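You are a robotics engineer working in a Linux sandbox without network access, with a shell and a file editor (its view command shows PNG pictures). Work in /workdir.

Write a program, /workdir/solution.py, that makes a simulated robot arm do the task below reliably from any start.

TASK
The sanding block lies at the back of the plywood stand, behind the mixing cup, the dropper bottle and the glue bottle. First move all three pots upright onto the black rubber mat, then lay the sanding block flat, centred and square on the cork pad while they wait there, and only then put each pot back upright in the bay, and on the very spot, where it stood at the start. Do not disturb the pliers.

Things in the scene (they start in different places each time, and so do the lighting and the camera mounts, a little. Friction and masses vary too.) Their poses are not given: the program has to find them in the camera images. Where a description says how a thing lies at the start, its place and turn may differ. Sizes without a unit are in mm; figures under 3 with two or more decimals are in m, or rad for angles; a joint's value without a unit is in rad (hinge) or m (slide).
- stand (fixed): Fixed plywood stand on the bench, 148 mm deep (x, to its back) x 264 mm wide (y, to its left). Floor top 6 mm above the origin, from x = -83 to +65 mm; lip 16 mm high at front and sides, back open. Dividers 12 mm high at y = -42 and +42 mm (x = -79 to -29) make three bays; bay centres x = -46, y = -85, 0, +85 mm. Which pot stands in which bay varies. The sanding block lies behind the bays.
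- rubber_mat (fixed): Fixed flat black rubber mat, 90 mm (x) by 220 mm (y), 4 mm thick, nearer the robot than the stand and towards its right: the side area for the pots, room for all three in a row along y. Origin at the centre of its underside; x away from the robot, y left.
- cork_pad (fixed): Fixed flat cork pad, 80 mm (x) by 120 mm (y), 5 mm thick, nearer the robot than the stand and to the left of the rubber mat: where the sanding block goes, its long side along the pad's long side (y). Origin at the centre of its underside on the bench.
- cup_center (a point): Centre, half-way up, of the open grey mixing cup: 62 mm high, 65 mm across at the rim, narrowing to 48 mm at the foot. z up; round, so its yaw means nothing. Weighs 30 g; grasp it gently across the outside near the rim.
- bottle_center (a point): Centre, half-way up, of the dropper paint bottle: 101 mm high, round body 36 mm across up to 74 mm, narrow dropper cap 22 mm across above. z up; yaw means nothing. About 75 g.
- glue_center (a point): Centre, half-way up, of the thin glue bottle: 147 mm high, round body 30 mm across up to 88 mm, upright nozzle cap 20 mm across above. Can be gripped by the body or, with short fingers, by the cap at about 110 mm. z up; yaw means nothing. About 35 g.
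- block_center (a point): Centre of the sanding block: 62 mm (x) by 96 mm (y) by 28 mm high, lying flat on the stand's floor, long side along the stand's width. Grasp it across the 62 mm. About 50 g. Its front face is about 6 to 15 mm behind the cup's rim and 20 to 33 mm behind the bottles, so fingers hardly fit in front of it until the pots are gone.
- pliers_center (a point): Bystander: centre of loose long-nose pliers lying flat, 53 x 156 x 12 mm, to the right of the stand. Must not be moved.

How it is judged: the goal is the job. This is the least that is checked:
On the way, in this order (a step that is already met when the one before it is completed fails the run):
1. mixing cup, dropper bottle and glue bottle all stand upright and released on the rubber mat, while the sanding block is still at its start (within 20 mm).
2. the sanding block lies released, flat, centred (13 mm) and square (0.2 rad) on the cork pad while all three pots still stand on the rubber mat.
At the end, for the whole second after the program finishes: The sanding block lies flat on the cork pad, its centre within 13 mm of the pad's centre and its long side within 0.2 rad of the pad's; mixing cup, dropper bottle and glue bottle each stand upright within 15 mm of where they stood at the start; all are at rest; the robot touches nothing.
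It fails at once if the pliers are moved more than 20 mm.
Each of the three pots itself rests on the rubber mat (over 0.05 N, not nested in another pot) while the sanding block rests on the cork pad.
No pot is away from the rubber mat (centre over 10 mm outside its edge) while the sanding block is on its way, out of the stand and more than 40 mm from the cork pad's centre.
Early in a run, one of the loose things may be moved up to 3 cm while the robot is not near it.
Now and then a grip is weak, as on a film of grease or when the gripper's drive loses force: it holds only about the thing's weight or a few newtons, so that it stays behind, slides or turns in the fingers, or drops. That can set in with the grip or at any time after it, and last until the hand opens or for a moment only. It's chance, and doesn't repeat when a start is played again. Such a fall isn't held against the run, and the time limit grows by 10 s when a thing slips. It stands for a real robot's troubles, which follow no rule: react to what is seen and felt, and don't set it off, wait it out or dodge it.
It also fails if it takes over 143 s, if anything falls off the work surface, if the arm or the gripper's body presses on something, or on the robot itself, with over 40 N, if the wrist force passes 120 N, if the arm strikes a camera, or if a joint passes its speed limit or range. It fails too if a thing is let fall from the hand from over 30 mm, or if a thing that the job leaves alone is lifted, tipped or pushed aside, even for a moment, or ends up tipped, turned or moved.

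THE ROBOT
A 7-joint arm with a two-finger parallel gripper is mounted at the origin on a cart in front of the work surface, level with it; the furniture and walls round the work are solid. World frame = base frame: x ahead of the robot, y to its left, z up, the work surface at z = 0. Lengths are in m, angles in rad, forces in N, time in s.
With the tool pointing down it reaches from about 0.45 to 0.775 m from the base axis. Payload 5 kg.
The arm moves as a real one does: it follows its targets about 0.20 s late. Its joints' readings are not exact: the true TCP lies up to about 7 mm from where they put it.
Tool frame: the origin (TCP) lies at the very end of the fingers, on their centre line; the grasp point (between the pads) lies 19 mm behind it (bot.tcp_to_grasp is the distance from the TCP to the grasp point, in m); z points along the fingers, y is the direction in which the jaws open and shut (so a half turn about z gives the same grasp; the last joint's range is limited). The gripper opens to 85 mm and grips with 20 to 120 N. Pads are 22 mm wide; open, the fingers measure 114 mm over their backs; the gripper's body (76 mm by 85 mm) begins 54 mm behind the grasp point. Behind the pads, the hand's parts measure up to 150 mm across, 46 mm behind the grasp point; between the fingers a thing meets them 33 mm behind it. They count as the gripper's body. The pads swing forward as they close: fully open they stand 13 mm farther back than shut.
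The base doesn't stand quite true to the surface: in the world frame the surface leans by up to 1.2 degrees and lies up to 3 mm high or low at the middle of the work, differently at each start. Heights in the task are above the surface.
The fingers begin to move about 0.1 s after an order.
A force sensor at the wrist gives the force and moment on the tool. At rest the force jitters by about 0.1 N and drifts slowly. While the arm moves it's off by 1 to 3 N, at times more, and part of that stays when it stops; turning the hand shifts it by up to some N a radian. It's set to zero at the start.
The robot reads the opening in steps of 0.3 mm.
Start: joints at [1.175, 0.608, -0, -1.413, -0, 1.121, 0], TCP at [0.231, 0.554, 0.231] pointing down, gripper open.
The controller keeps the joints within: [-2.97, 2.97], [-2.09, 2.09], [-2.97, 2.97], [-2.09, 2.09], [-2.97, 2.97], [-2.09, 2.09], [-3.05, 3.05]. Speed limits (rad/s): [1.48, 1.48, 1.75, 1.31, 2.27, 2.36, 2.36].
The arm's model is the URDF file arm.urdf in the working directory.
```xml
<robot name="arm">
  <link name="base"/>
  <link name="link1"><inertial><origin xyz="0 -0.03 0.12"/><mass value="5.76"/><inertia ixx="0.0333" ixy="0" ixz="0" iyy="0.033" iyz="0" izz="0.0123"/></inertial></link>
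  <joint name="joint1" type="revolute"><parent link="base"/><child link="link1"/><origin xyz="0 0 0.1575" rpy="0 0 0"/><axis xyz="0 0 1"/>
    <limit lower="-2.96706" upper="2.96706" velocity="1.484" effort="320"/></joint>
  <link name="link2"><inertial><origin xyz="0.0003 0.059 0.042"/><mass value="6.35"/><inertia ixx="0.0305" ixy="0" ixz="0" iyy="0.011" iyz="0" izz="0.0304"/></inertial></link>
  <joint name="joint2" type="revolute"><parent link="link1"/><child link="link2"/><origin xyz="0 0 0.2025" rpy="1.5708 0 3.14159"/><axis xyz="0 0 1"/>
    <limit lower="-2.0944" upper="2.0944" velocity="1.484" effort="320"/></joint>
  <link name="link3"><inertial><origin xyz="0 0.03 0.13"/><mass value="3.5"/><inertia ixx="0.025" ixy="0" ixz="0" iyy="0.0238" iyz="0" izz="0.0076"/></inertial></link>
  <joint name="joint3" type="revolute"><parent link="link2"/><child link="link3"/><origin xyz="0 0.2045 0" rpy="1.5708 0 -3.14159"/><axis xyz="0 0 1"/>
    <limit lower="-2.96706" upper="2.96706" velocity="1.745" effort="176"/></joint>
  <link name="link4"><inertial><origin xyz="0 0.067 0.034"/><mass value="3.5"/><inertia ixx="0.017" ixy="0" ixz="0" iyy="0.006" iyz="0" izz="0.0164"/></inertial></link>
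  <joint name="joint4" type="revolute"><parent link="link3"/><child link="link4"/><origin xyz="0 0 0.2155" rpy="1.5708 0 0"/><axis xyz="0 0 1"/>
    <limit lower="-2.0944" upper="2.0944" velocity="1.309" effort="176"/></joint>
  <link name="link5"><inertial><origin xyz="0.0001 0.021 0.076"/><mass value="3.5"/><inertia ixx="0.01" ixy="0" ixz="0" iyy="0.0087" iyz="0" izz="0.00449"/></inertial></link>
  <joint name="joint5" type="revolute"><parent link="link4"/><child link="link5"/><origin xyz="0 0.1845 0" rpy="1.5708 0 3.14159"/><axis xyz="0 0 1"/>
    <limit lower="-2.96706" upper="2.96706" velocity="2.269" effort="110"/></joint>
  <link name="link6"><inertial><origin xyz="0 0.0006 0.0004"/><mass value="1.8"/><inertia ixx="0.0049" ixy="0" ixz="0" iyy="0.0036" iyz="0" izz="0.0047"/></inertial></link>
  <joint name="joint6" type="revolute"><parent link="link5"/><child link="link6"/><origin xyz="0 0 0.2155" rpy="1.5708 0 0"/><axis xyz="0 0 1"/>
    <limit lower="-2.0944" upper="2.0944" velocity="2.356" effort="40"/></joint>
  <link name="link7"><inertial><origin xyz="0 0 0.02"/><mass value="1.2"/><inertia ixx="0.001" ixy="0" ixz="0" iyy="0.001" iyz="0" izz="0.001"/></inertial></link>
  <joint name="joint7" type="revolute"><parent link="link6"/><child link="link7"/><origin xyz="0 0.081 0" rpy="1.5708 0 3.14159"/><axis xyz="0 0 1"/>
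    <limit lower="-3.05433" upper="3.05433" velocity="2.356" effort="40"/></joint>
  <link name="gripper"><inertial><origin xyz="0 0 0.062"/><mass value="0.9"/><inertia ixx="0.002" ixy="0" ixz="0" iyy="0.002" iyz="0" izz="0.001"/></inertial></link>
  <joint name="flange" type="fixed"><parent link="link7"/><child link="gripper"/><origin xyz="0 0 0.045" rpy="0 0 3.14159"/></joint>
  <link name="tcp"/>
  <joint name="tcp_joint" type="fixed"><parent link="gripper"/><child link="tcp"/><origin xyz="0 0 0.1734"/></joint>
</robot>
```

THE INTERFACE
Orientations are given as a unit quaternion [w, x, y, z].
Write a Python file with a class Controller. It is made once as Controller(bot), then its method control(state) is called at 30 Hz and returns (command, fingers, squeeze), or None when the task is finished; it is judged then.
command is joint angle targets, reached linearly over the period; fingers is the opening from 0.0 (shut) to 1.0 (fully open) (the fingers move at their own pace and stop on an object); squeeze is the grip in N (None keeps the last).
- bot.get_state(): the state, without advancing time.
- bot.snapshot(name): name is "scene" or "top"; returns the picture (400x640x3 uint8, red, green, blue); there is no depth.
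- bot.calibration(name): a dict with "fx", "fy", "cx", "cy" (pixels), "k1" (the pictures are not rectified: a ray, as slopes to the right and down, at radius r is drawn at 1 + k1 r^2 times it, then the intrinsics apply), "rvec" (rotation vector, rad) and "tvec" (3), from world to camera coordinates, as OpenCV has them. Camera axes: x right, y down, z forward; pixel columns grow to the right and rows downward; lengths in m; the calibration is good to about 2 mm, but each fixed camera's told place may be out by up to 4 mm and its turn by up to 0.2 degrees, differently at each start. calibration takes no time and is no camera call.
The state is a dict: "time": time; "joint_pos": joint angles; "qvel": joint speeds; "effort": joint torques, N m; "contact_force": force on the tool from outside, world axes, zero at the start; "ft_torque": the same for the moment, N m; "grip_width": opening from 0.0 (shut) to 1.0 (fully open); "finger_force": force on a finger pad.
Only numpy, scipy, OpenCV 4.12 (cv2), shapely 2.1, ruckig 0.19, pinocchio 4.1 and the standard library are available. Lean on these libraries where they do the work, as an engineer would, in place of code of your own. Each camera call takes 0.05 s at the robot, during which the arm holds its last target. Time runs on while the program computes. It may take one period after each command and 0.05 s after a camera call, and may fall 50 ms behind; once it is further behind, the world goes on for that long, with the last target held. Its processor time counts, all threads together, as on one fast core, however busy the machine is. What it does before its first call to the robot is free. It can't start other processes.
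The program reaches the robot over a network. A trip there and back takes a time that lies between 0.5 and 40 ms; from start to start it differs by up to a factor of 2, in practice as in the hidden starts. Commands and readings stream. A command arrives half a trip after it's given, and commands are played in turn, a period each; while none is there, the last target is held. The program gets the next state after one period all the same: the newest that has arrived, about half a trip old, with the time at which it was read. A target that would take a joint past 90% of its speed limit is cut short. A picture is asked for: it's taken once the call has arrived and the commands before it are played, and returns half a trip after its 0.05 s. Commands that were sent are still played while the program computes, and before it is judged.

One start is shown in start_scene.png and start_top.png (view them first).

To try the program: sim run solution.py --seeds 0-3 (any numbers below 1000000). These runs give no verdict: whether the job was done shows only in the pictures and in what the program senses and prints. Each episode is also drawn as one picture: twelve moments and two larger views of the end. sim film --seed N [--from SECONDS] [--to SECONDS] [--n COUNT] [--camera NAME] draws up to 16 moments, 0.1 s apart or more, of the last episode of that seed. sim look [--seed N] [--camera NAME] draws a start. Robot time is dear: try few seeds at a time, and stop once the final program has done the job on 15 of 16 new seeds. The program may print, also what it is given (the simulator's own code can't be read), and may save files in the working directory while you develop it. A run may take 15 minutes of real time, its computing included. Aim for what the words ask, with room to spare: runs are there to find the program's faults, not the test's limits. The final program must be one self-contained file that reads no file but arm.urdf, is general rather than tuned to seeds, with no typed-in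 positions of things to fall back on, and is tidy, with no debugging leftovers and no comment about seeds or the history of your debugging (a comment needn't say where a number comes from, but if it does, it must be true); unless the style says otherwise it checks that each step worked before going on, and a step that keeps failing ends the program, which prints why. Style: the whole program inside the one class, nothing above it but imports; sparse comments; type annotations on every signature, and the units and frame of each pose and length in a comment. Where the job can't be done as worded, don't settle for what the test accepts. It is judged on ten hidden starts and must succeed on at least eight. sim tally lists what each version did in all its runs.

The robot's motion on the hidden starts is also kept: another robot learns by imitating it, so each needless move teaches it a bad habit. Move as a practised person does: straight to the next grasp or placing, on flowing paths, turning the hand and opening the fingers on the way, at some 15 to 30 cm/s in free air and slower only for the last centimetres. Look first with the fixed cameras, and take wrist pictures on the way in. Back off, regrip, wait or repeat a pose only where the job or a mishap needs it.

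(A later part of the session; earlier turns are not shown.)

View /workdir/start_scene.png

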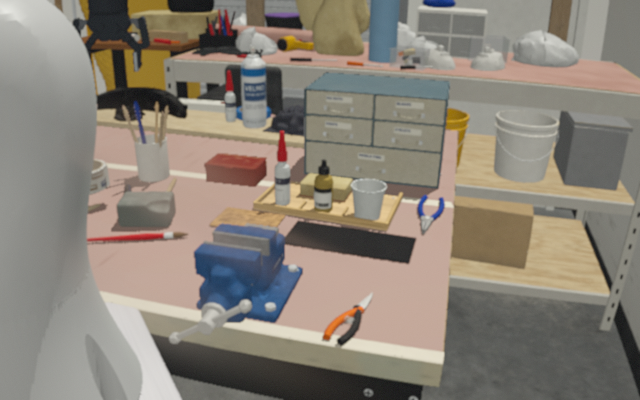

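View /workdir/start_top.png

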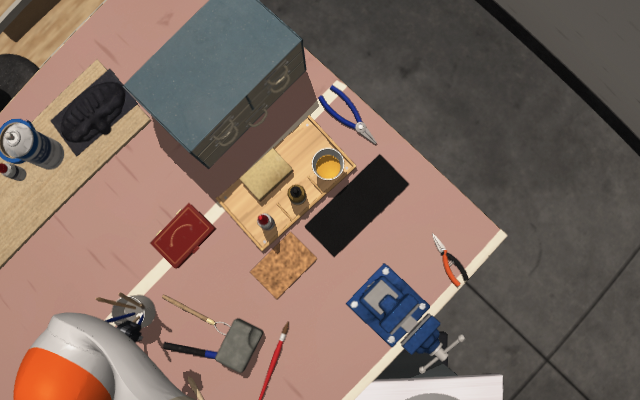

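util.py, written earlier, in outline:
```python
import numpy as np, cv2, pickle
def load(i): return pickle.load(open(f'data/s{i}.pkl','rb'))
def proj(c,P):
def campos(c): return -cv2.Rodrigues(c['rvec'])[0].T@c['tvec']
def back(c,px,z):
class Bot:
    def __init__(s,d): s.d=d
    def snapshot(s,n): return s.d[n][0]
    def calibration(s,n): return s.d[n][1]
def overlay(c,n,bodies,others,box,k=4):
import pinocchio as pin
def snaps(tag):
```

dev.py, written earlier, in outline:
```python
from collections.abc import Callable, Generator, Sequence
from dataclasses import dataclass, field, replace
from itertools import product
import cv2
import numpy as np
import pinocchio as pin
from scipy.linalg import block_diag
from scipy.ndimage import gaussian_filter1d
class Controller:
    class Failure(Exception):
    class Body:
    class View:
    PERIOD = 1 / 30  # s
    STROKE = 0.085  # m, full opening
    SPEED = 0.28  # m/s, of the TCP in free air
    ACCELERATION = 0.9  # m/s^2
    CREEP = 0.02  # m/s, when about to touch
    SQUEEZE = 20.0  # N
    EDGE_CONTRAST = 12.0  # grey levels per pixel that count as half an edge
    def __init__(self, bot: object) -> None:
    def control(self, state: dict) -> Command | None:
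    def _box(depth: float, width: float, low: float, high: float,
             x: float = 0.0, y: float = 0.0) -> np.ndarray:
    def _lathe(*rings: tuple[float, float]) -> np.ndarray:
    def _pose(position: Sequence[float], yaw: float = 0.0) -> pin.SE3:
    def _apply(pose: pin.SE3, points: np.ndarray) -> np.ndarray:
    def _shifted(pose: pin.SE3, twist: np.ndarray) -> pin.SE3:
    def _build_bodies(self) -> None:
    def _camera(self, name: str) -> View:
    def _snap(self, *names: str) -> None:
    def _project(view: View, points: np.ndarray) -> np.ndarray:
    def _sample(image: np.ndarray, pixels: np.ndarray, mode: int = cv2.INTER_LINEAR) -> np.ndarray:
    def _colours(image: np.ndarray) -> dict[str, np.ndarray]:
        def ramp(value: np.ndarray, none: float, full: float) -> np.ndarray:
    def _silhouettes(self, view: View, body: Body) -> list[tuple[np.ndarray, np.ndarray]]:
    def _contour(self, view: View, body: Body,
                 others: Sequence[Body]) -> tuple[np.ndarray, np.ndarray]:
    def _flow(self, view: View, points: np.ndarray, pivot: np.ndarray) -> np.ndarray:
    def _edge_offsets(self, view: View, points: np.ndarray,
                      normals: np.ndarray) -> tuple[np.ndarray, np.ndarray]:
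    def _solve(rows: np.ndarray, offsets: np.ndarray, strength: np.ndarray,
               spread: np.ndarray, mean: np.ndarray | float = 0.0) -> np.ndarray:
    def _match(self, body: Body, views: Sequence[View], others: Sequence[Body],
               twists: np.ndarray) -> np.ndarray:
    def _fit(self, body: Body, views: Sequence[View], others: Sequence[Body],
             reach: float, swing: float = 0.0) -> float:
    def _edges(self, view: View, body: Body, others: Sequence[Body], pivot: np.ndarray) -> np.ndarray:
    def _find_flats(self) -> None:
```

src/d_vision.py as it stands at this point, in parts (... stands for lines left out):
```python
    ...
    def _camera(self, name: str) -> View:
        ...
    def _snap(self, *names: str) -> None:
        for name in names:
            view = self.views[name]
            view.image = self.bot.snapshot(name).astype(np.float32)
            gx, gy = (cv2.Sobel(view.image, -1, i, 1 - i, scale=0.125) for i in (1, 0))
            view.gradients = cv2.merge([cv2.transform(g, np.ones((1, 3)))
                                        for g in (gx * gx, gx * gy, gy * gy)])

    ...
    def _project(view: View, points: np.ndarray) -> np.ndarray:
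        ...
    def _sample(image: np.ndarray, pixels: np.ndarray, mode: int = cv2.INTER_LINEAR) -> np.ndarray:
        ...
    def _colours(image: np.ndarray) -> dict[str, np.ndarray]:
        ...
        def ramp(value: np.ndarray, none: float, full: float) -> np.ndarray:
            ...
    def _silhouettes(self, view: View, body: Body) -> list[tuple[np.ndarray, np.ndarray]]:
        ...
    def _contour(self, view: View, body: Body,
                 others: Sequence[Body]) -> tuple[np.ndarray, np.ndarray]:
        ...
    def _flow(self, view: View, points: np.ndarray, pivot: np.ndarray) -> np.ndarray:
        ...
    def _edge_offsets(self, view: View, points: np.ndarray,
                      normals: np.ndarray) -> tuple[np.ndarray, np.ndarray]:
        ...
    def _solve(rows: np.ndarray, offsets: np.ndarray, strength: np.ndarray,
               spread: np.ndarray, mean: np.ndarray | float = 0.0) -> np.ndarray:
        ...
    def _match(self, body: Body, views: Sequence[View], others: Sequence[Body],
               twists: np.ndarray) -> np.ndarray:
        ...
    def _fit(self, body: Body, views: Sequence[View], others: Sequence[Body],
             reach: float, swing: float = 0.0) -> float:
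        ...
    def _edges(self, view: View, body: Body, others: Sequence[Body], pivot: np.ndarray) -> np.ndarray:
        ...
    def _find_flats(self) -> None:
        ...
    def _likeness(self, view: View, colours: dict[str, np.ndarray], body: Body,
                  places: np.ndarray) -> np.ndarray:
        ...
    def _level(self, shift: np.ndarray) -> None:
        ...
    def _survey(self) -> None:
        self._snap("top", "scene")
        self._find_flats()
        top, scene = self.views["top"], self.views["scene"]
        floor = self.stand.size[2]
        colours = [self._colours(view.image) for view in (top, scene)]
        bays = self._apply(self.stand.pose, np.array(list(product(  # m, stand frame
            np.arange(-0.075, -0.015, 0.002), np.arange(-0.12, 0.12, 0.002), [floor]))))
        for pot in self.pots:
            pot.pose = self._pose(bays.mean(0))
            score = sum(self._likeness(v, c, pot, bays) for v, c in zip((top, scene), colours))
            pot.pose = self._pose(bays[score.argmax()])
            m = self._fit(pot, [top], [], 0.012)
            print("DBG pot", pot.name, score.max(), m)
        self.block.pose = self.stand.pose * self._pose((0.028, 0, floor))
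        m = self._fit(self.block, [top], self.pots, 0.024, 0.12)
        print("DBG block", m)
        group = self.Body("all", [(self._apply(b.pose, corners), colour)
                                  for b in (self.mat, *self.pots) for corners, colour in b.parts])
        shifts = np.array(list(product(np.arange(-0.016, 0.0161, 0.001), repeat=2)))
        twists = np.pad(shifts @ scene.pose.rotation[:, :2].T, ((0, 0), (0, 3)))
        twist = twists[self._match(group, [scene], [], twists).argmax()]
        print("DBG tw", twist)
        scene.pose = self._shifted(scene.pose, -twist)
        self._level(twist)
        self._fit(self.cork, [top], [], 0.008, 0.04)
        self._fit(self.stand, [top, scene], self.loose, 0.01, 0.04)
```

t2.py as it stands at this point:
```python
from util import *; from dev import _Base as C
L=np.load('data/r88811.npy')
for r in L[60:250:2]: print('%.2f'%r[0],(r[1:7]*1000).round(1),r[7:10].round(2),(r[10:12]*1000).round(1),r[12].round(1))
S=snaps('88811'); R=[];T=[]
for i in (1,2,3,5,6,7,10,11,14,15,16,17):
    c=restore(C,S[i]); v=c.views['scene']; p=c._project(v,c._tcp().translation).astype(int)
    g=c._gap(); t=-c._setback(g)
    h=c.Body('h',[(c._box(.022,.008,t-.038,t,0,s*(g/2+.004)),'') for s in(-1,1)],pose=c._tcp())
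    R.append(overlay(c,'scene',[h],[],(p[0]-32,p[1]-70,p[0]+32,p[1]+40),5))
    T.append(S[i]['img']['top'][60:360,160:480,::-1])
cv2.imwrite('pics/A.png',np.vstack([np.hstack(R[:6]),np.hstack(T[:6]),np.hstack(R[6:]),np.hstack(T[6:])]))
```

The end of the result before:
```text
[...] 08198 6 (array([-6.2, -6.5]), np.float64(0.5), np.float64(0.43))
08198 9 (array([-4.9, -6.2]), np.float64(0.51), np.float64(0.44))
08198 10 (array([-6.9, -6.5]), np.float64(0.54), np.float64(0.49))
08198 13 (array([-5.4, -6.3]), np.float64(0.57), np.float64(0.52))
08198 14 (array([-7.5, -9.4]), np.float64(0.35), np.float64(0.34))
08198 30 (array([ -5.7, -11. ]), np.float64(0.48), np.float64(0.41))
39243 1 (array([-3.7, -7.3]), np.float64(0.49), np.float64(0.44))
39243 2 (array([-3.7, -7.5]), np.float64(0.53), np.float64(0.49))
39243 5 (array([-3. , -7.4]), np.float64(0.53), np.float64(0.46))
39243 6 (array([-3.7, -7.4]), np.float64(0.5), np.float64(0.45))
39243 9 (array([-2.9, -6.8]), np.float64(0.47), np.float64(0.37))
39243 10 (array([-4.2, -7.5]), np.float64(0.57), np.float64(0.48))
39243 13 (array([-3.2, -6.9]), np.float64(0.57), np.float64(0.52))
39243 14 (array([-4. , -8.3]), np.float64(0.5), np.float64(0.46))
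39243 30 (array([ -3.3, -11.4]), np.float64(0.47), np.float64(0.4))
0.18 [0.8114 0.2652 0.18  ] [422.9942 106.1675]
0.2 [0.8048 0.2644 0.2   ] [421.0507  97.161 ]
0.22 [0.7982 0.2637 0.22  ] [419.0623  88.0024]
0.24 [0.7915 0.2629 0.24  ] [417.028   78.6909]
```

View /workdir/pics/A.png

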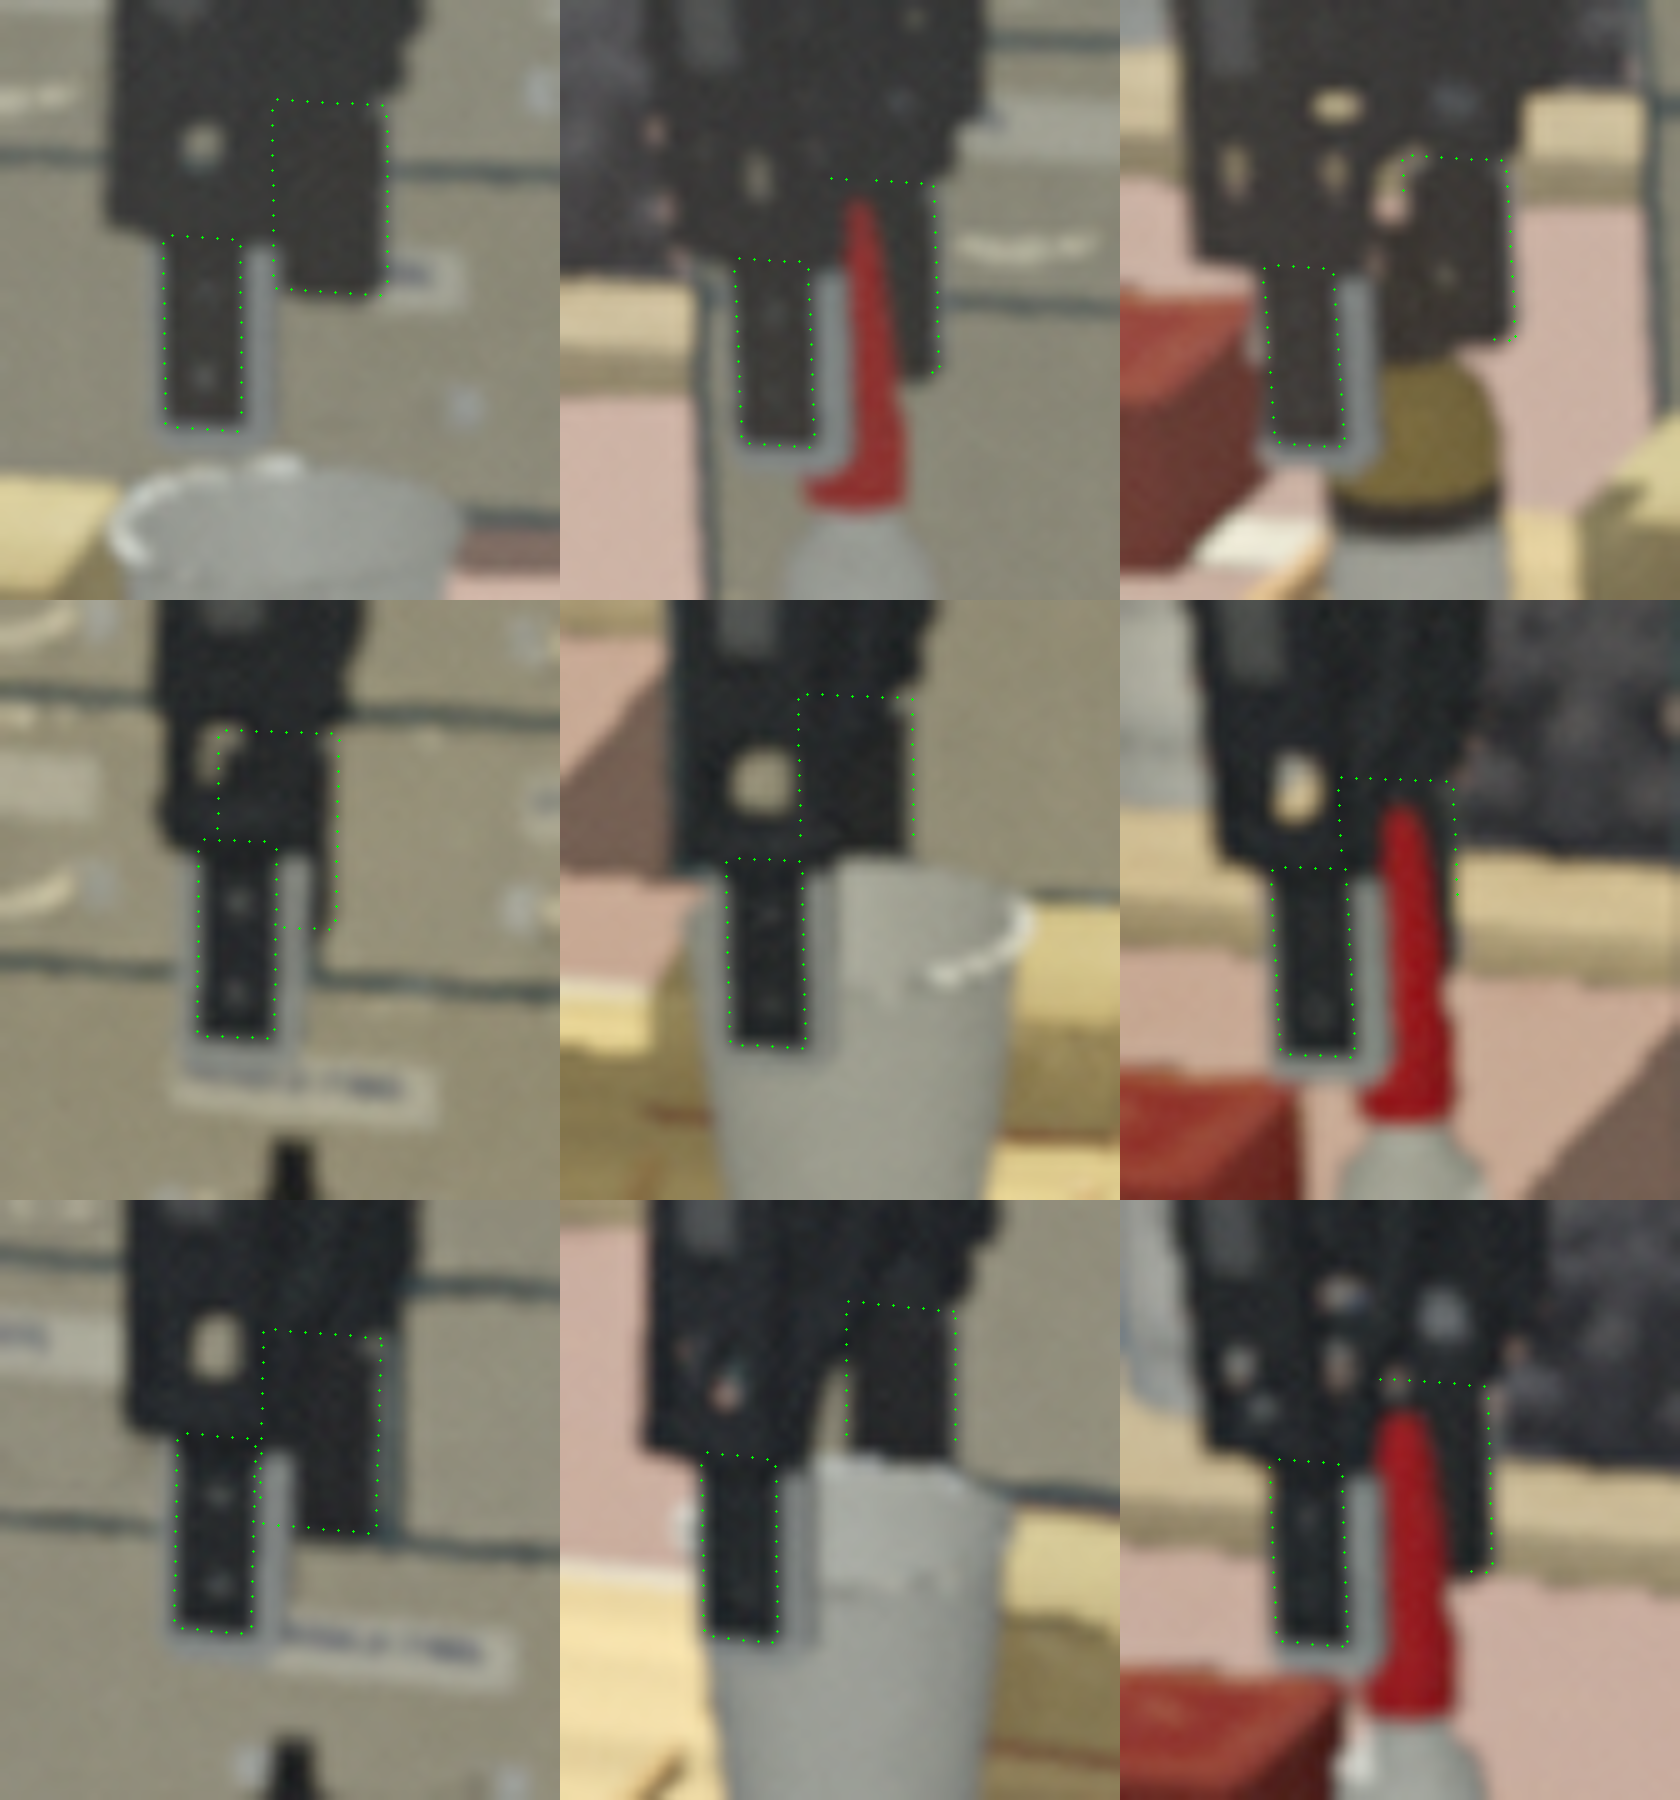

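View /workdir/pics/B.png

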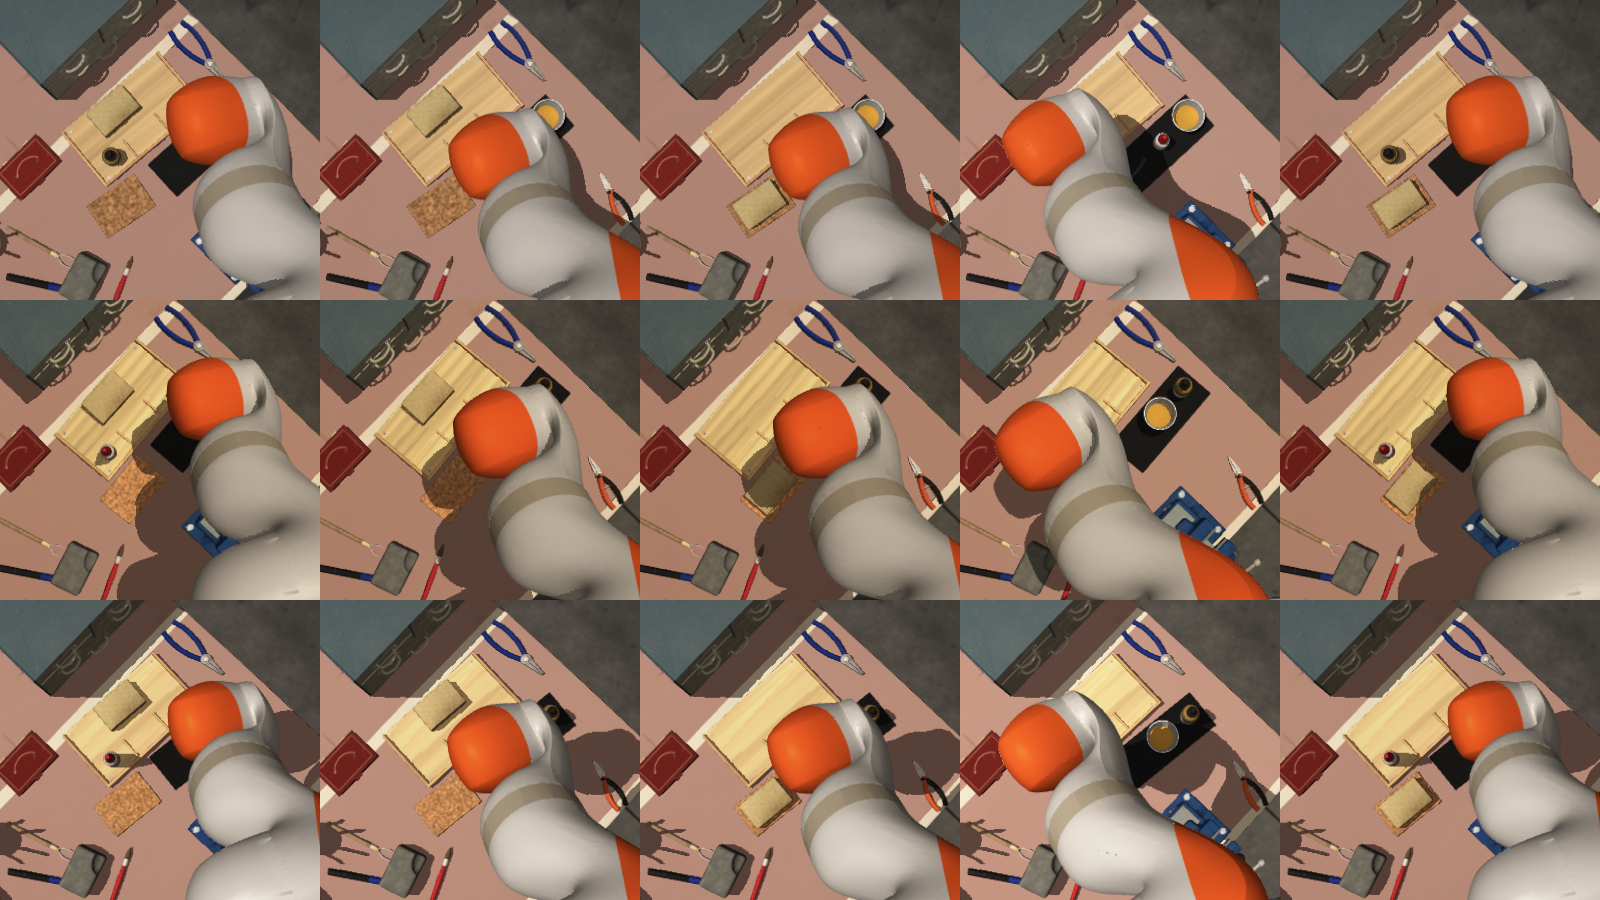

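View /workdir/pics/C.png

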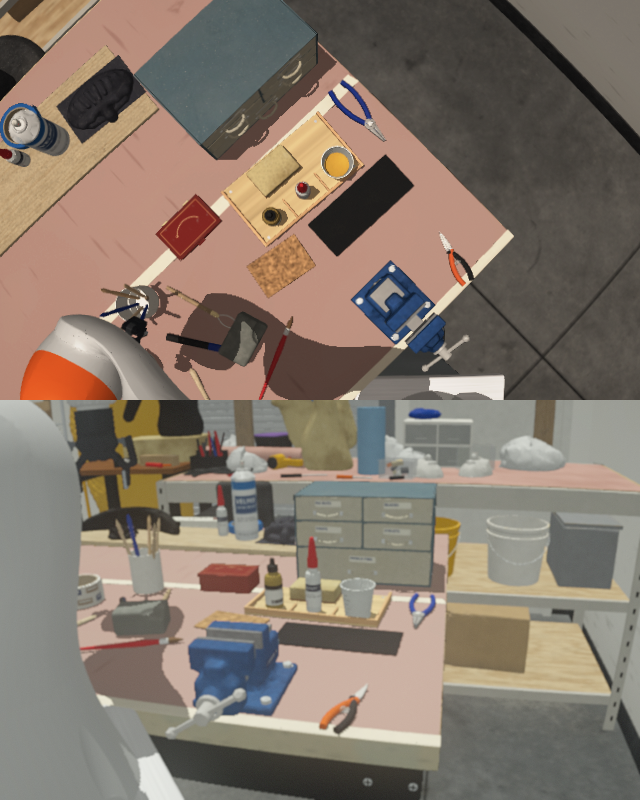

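```bash
cd /workdir; python3 - <<'E'
p='src/d_vision.py'; s=open(p).read()
s=s.replace("gx, gy = (cv2.Sobel(view.image,","levels = 130 * cv2.log(view.image + 30)  # edges count the same in shadow\n            gx, gy = (cv2.Sobel(levels,")
import re
s=re.sub(r' *print\("DBG.*\n','',s).replace("m = self._fit","self._fit")
open(p,'w').write(s)
E
cat > src/d2_track.py <<'E'
    def _arm(self) -> Body:
        """The arm and hand as rough solids that hide things from the cameras."""
        tool, half = self._tcp(), self._gap() / 2
        tip = -self._setback(self._gap())
        hand = [self._lathe((-0.17, 0.04), (-0.073, 0.04)),  # m, tool frame
                self._lathe((-0.27, 0.06), (-0.17, 0.05))]
        for side in (-1, 1):
            hand += [self._box(0.022, 0.012, tip - 0.038, tip, y=side * (half + 0.006)),
                     self._box(0.034, 0.03, -0.1, tip - 0.038, y=side * (half + 0.013))]
        ball = self._lathe(*((np.sin(a), np.cos(a)) for a in np.linspace(-1.3, 1.3, 5)))
        shoulder, elbow, wrist = (self.data.oMi[i] for i in (2, 4, 6))
        forearm = (elbow.translation + wrist.translation) / 2 + 0.085 * ball
        links = [np.vstack([shoulder.translation + 0.1 * ball, elbow.translation + 0.1 * ball]),
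                 np.vstack([elbow.translation + 0.09 * ball, forearm]),
                 np.vstack([forearm, wrist.translation + 0.07 * ball,
                            self._apply(wrist, 0.045 * ball + (0, 0, -0.05))])]
        return self.Body("arm", [(p, "") for p in links + [self._apply(tool, p) for p in hand]])

E
cat src/{a_head,b_init,c_models,d_vision,d2_track,e_motion,f_tmp,z_log}.py > dev.py
cat > t4.py <<'E'
from util import *; from dev import _Base as C; import time
from dataclasses import replace
R=[]
for tag in('88811','08198','39243'):
  S=snaps(tag)
  for i in (2,4,6,8,10,12,14,16,18,22,26,30):
    c=restore(C,S[i]); V=list(c.views.values()); oth=[*c.loose,c._arm()]; col=[c._colours(v.image) for v in V]
    o='';o2=''
    for b in c.loose:
        for fake in (0,1):
            q=replace(b)
            if fake:
                A=[pin.SE3(S[k]['poses'][b.name]) for k in (1,18)]; q.pose=max(A,key=lambda a:np.linalg.norm(a.translation-b.pose.translation))
            p0=q.pose.translation.copy(); n=[len(c._contour(v,q,oth)[0]) for v in V]
            t=time.process_time(); m=c._fit(q,V,oth,.034 if fake else .01,.08*(b is c.block)); t=time.process_time()-t
            lk=[c._likeness(v,k,q,q.pose.translation[None])[0] for v,k in zip(V,col)]
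            d=(q.pose.translation-p0)@c.stand.pose.rotation*1000
            w='|%s %3d %3d m%.2f l%5.2f %5.2f d%5.1f %5.1f %2.0f'%(b.name[0],*n,m,*lk,d[0],d[1],t*1000)
            if fake:o2+=w
            else:o+=w
    print('%2d'%i,o); 
    if i in(2,8,12,16,30): print(' F',o2)
    if i in (4,6,18): R.append(np.vstack([overlay(c,'top',oth,oth,(180,80,460,330),2),overlay(c,'scene',oth,oth,(180,100,460,290),2)]))
cv2.imwrite('pics/A.png',np.vstack([np.hstack(R[:3]),np.hstack(R[3:6])]))
E
OMP_NUM_THREADS=1 python3 t4.py
```

View /workdir/pics/A.png

```text
 2 |m   0  70 m0.37 l-0.17  0.61 d 11.2   2.6 10|d  74  98 m0.65 l 0.62  0.33 d  0.0  -0.0 14|g  21 124 m0.61 l 0.56  0.66 d  0.1  -0.0 11|s 100  49 m0.61 l 0.29  0.21 d -0.0  -0.0 10
 F |m   0 120 m0.23 l 0.27 -0.12 d -2.0 -16.1 11|d   0 109 m0.22 l-0.01 -0.02 d 41.6   7.9 13|g   0 136 m0.18 l-0.09 -0.00 d 48.5  -0.2 11|s 104 105 m0.30 l 0.47  0.19 d-10.6 -12.0 37
 4 |m  68  58 m0.28 l 0.00 -0.08 d -8.7  -0.4 11|d  74  98 m0.65 l 0.62  0.33 d -0.0   0.0 13|g  59 124 m0.64 l 0.56  0.66 d -0.0  -0.0 11|s 104  53 m0.61 l 0.29  0.17 d  0.0  -0.0 10
 6 |m  51 120 m0.60 l 0.29  0.59 d  5.4  -0.5 11|d   0  98 m0.61 l 0.52  0.35 d  1.7   0.9 12|g   0  88 m0.49 l-0.00  0.51 d  7.3   2.5 11|s   6  65 m0.49 l 0.05  0.18 d  1.6   0.5  9
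 8 |m   0 120 m0.48 l-0.10  0.60 d  3.5  -1.0 10|d  74  98 m0.65 l 0.62  0.34 d  0.0   0.0 14|g  59 101 m0.16 l 0.00 -0.11 d  2.3 -16.0 11|s 104  47 m0.55 l 0.29  0.34 d -0.1   0.1 10
 F |m  28  98 m0.33 l 0.00 -0.37 d-11.7  -8.0 12|d  30 109 m0.17 l 0.03 -0.01 d  9.0 -40.8 13|g   0  77 m0.53 l-0.00  0.41 d  7.2  -0.1 10|s 104 105 m0.33 l 0.47  0.19 d-10.6 -12.0 26
10 |m  68 120 m0.63 l 0.30  0.53 d  5.7  -0.6 12|d   0  61 m0.43 l 0.05  0.12 d  8.8   4.2 11|g  57 136 m0.70 l 0.62  0.68 d  4.5  -0.9 11|s  23  61 m0.59 l-0.18  0.29 d  0.1  -1.7  9
12 |m  43 120 m0.57 l 0.17  0.55 d  5.6  -0.9 12|d  74  44 m0.13 l-0.00 -0.11 d  3.4  12.4 13|g   0 136 m0.62 l-0.16  0.69 d  5.6  -0.8 10|s 104  21 m0.62 l 0.29  0.32 d -0.1   0.2 10
 F |m  47  77 m0.20 l-0.02  0.08 d -5.0  47.5 12|d   0  58 m0.49 l-0.00  0.11 d  6.8  -0.1 12|g  23  45 m0.50 l 0.11 -0.02 d-14.3  24.7 11|s  84 105 m0.28 l 0.26  0.17 d-11.5 -26.1 24
14 |m  68 120 m0.65 l 0.30  0.53 d  5.5  -0.2 12|d   0 109 m0.56 l 0.00  0.32 d  6.7  -0.2 11|g  29 136 m0.68 l 0.57  0.74 d  4.3  -1.0 11|s   0  17 m0.33 l-0.06  0.17 d -0.1   4.2  7
16 |m  68 120 m0.63 l 0.30  0.54 d  5.7  -0.6 12|d  71 109 m0.65 l 0.32  0.33 d  5.3  -0.6 14|g  57 136 m0.68 l 0.62  0.64 d  4.3  -1.1 11|s 104  32 m0.26 l 0.29 -0.05 d  0.4  -6.4 11
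 F |m  68  77 m0.29 l 0.00 -0.33 d -9.2  -1.2 13|d  54  98 m0.20 l 0.03  0.05 d -6.9  45.3 13|g  59 109 m0.20 l-0.05 -0.09 d-17.4  30.9 15|s   0  73 m0.37 l 0.08  0.35 d  5.7   0.6 16
18 |m  42 120 m0.57 l 0.17  0.55 d  5.6  -0.9 12|d   0  66 m0.48 l-0.00  0.11 d  7.1   0.3 12|g   0 136 m0.63 l-0.16  0.69 d  5.4  -0.8 10|s  84 105 m0.50 l 0.17  0.43 d  3.2  -0.9 11
22 |m   0 120 m0.48 l-0.09  0.59 d  3.5  -1.0 11|d  74  98 m0.65 l 0.62  0.33 d  4.8  -0.1 14|g   0  90 m0.57 l-0.00  0.51 d  6.5  -0.4 10|s 104 105 m0.53 l 0.19  0.44 d  3.3   0.6 11
26 |m   0  79 m0.53 l-0.17  0.48 d  4.0  -1.0 10|d  74  98 m0.65 l 0.62  0.32 d  4.8  -0.1 14|g  59 124 m0.63 l 0.57  0.61 d  3.8  -0.5 11|s 104 105 m0.53 l 0.19  0.44 d  3.3   0.7 11
30 |m   0 109 m0.44 l-0.02  0.52 d 15.4   2.0 10|d  74  98 m0.65 l 0.62  0.32 d  4.8  -0.1 14|g  37 124 m0.63 l 0.57  0.61 d  3.8  -0.6 11|s 104 105 m0.53 l 0.19  0.44 d  3.3   0.7 11
 F |m   0 120 m0.23 l 0.29 -0.09 d -5.0 -27.4 12|d   0 109 m0.20 l 0.11  0.02 d-16.3  29.2 13|g   0 136 m0.20 l 0.02  0.13 d-12.2  34.7 11|s 104  53 m0.18 l 0.06  0.09 d-20.3 -23.4 20
 2 |m  20 109 m0.39 l 0.09  0.70 d  0.1  -0.7 12|d   0  53 m0.55 l 0.01  0.17 d  5.6   0.3 11|g  57 122 m0.63 l 0.48  0.77 d  0.1   0.1 11|s  79  46 m0.57 l 0.10 -0.11 d  0.1   0.2 10
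 F |m   0 121 m0.25 l 0.14  0.15 d 24.0 -18.6 11|d   0 114 m0.26 l 0.18  0.11 d-34.0 -15.3 14|g   0 135 m0.21 l-0.00 -0.03 d-38.5  12.1 12|s  60 112 m0.29 l-0.02 -0.06 d-46.1   0.5 25
 4 |m  69 109 m0.59 l 0.21  0.68 d  0.4   0.0 12|d  76 104 m0.17 l-0.05 -0.05 d -0.7 -13.9 14|g  57 122 m0.64 l 0.48  0.76 d -0.0  -0.0 12|s 105  46 m0.64 l 0.10 -0.11 d  0.0  -0.0 11
 6 |m   0  76 m0.42 l-0.13  0.71 d  5.9   0.6 10|d  77 114 m0.65 l 0.32  0.43 d  6.7  -0.9 13|g   0 122 m0.62 l 0.39  0.76 d  2.0   0.8 10|s   5  46 m0.48 l 0.01 -0.06 d -1.1   0.9  9
 8 |m  69 105 m0.25 l 0.00 -0.16 d -7.0  -3.1 12|d   0 114 m0.63 l-0.00  0.42 d  6.0  -1.3 11|g  57 122 m0.63 l 0.48  0.76 d  0.0   0.0 12|s 105  18 m0.64 l 0.07  0.31 d -0.0  -0.6 10
 F |m   0  84 m0.58 l-0.07  0.75 d  3.0  -1.5 11|d  63  22 m0.15 l 0.04  0.08 d-18.8  22.1 14|g  12 135 m0.10 l-0.00  0.03 d -5.3 -42.5 11|s 104 112 m0.32 l 0.41  0.18 d  8.3   8.7 26
10 |m  68 121 m0.68 l 0.18  0.87 d  5.7  -1.2 12|d  77 114 m0.65 l 0.32  0.43 d  6.7  -0.9 15|g   0  82 m0.50 l-0.00  0.66 d -1.9  -0.3  9|s  41  88 m0.60 l-0.22  0.31 d  0.0   0.4 10
12 |m   0 121 m0.58 l-0.14  0.88 d  4.3  -1.3 10|d  38 114 m0.63 l 0.14  0.43 d  6.5  -1.1 13|g  57 122 m0.14 l 0.00 -0.01 d  4.4   8.6 11|s 105  73 m0.60 l 0.07  0.20 d -0.0  -0.3 11
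 F |m  38  82 m0.29 l 0.00  0.02 d-25.0 -19.1 12|d  39  66 m0.18 l 0.06 -0.00 d-21.0  13.7 13|g   0  76 m0.56 l-0.00  0.57 d  5.5  -1.4 11|s  78 112 m0.29 l 0.46  0.10 d  7.4  11.2 26
14 |m  50 121 m0.65 l 0.16  0.88 d  5.3  -1.3 12|d  77 114 m0.65 l 0.32  0.43 d  6.7  -0.9 13|g   0 135 m0.65 l 0.05  0.87 d  5.0  -1.5 10|s   0  54 m0.42 l 0.06  0.21 d -1.3  -0.1  8
16 |m  68 121 m0.67 l 0.18  0.88 d  5.7  -1.2 12|d  77 114 m0.65 l 0.32  0.43 d  6.8  -0.9 13|g  51 135 m0.71 l 0.50  0.81 d  5.6  -1.4 11|s 105  61 m0.27 l 0.27 -0.17 d 12.2   0.1 11
 F |m  69  67 m0.25 l-0.07  0.05 d -6.9  15.4 13|d  76  66 m0.23 l 0.01  0.00 d-22.2 -20.9 15|g  18  75 m0.14 l 0.11  0.01 d -6.9  31.8 11|s   0  78 m0.36 l 0.18  0.15 d  1.9   0.8 15
18 |m   0 121 m0.57 l-0.14  0.89 d  4.0  -1.3 12|d  36 114 m0.63 l 0.14  0.43 d  6.4  -1.0 16|g   0  75 m0.58 l-0.00  0.65 d  5.6  -1.3 12|s  78 112 m0.47 l 0.25  0.29 d  4.3   2.1 11
22 |m   0  88 m0.59 l-0.05  0.77 d  3.0  -1.4 11|d   0 114 m0.62 l-0.00  0.43 d  6.1  -1.3 13|g  57 109 m0.65 l 0.47  0.75 d  4.7  -0.2 12|s 104 112 m0.48 l 0.24  0.36 d  4.2   1.8 11
26 |m  69 109 m0.62 l 0.19  0.67 d  7.3   0.2 13|d   0  65 m0.59 l 0.03  0.18 d  5.3  -0.8 11|g  57 109 m0.65 l 0.47  0.75 d  4.7  -0.2 11|s 104 112 m0.49 l 0.24  0.36 d  4.3   1.7 11
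30 |m  27 109 m0.42 l 0.14  0.69 d  4.5  -0.7 15|d   0 104 m0.60 l 0.04  0.51 d  7.7  -0.6 12|g  57 109 m0.64 l 0.47  0.75 d  4.8  -0.1 12|s  79 112 m0.43 l 0.25  0.36 d  4.8  -1.2 11
 F |m   0 121 m0.25 l-0.34 -0.03 d-33.1  -6.8 12|d   0 114 m0.28 l 0.18  0.13 d-35.7 -16.1 13|g   0 135 m0.24 l-0.04 -0.10 d  3.9  33.4 11|s  81  46 m0.37 l 0.27 -0.31 d 11.0 -10.8 18
 2 |m  27 107 m0.52 l 0.16  0.61 d  2.1   0.7 12|d   0  56 m0.56 l-0.00  0.21 d  8.1   1.6 11|g  57 121 m0.68 l 0.48  0.69 d  0.0   0.0 13|s  72  16 m0.62 l 0.24  0.08 d  0.2  -0.2  9
 F |m   0 121 m0.28 l-0.27 -0.04 d 33.5   3.6 11|d   0 115 m0.23 l 0.12  0.04 d-33.1  15.8 12|g   0 131 m0.32 l-0.07  0.13 d 57.1   5.8 11|s  89 108 m0.28 l 0.29  0.26 d 12.8 -16.7 29
 4 |m  67 107 m0.57 l 0.22  0.62 d  2.2   0.5 12|d  74  67 m0.16 l-0.02 -0.09 d  0.3 -13.4 12|g  57 121 m0.68 l 0.48  0.69 d  0.0   0.0 11|s  98  19 m0.64 l 0.23  0.07 d -0.0   0.0  9
 6 |m   0  67 m0.45 l-0.09  0.64 d  7.8   2.8 10|d  75 115 m0.65 l 0.17  0.56 d  6.0  -1.4 13|g   0 121 m0.64 l 0.42  0.69 d  1.0   0.4 10|s   2  40 m0.48 l 0.00  0.07 d  2.1   0.2  8
 8 |m  67  62 m0.33 l 0.00 -0.14 d -3.1  -3.3 12|d   0 115 m0.60 l 0.07  0.56 d  4.8  -1.7 11|g  57 121 m0.68 l 0.48  0.69 d  0.0  -0.0 11|s  98   0 m0.62 l 0.17  0.12 d -0.0  -0.0  9
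 F |m   0  79 m0.55 l-0.02  0.76 d  3.0  -1.1 11|d  43  38 m0.26 l 0.08 -0.04 d  1.4 -22.9 15|g  26 131 m0.02 l-0.02  0.01 d  1.9 -50.1 11|s 103 108 m0.29 l 0.32  0.26 d 12.9 -15.7 25
10 |m  67 121 m0.65 l 0.23  0.89 d  5.2  -0.3 12|d  75 115 m0.66 l 0.37  0.56 d  6.1  -1.3 13|g   0  88 m0.57 l-0.06  0.65 d  1.3   0.7  9|s  41  74 m0.59 l-0.25  0.54 d  5.8   0.2 10
12 |m   0 121 m0.55 l-0.04  0.89 d  3.8  -0.8 10|d  35 115 m0.62 l 0.20  0.55 d  5.9  -1.4 13|g  57 120 m0.07 l 0.00 -0.03 d  6.0  -7.8 12|s 103  61 m0.60 l 0.17  0.50 d  0.1   0.2 10
 F |m  30  86 m0.35 l 0.00 -0.02 d -3.7  10.3 13|d  38  81 m0.18 l 0.07  0.02 d-39.7  11.3 13|g   0  76 m0.59 l-0.00  0.56 d  4.3  -1.1 11|s  80 108 m0.31 l 0.11  0.20 d 13.0 -24.8 23
14 |m  24 121 m0.67 l 0.08  0.89 d  4.6  -0.5 12|d  75 115 m0.64 l 0.28  0.56 d  5.9  -1.4 12|g   0 131 m0.64 l-0.00  0.77 d  3.0  -1.3 10|s   0  33 m0.47 l-0.13  0.41 d -1.3  -1.8  8
16 |m  67 121 m0.69 l 0.22  0.91 d  3.5  -0.8 12|d  75 115 m0.66 l 0.36  0.56 d  6.2  -1.3 13|g  54 131 m0.72 l 0.58  0.75 d  3.0  -1.1 12|s 103  49 m0.24 l 0.14  0.19 d  6.0  -8.0 10
 F |m  67  61 m0.29 l-0.00 -0.03 d -9.5   6.6 13|d  74  81 m0.25 l-0.00 -0.01 d-27.9 -20.6 15|g  37 121 m0.10 l 0.11 -0.00 d-11.3  37.4 12|s   0  76 m0.37 l 0.02  0.26 d  2.7  -3.0 14
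18 |m   0 121 m0.57 l-0.03  0.92 d  2.4  -1.1 11|d  35 115 m0.62 l 0.20  0.55 d  5.9  -1.4 14|g   0  91 m0.63 l-0.00  0.72 d  3.3  -1.0 10|s  79 108 m0.44 l 0.15  0.37 d  2.8  -3.0 10
22 |m   0  74 m0.56 l-0.04  0.79 d  2.7  -1.1 10|d   0 115 m0.60 l 0.07  0.56 d  5.0  -1.7 11|g  57 117 m0.68 l 0.47  0.70 d  2.7  -0.0 12|s 103 108 m0.44 l 0.21  0.42 d  4.3  -2.5 11
26 |m  67 107 m0.60 l 0.24  0.58 d  4.4  -0.1 12|d   0  58 m0.57 l 0.01  0.21 d  5.1  -1.3 11|g  57 117 m0.68 l 0.47  0.71 d  2.8  -0.0 12|s 103 108 m0.45 l 0.21  0.42 d  4.3  -2.5 11
30 |m  35 107 m0.57 l 0.23  0.58 d  4.8  -0.2 11|d   0 103 m0.63 l 0.04  0.57 d  8.1   0.2 11|g  57 117 m0.68 l 0.47  0.71 d  2.8   0.0 11|s 103 108 m0.45 l 0.21  0.42 d  4.3  -2.5 11
 F |m   0 121 m0.24 l 0.31 -0.02 d 48.9   4.5 11|d   0 115 m0.29 l 0.08  0.04 d-38.6 -18.8 12|g   0 131 m0.28 l-0.04  0.17 d -3.2  47.5 12|s  76  19 m0.34 l 0.16  0.02 d 23.7 -14.7 17
```

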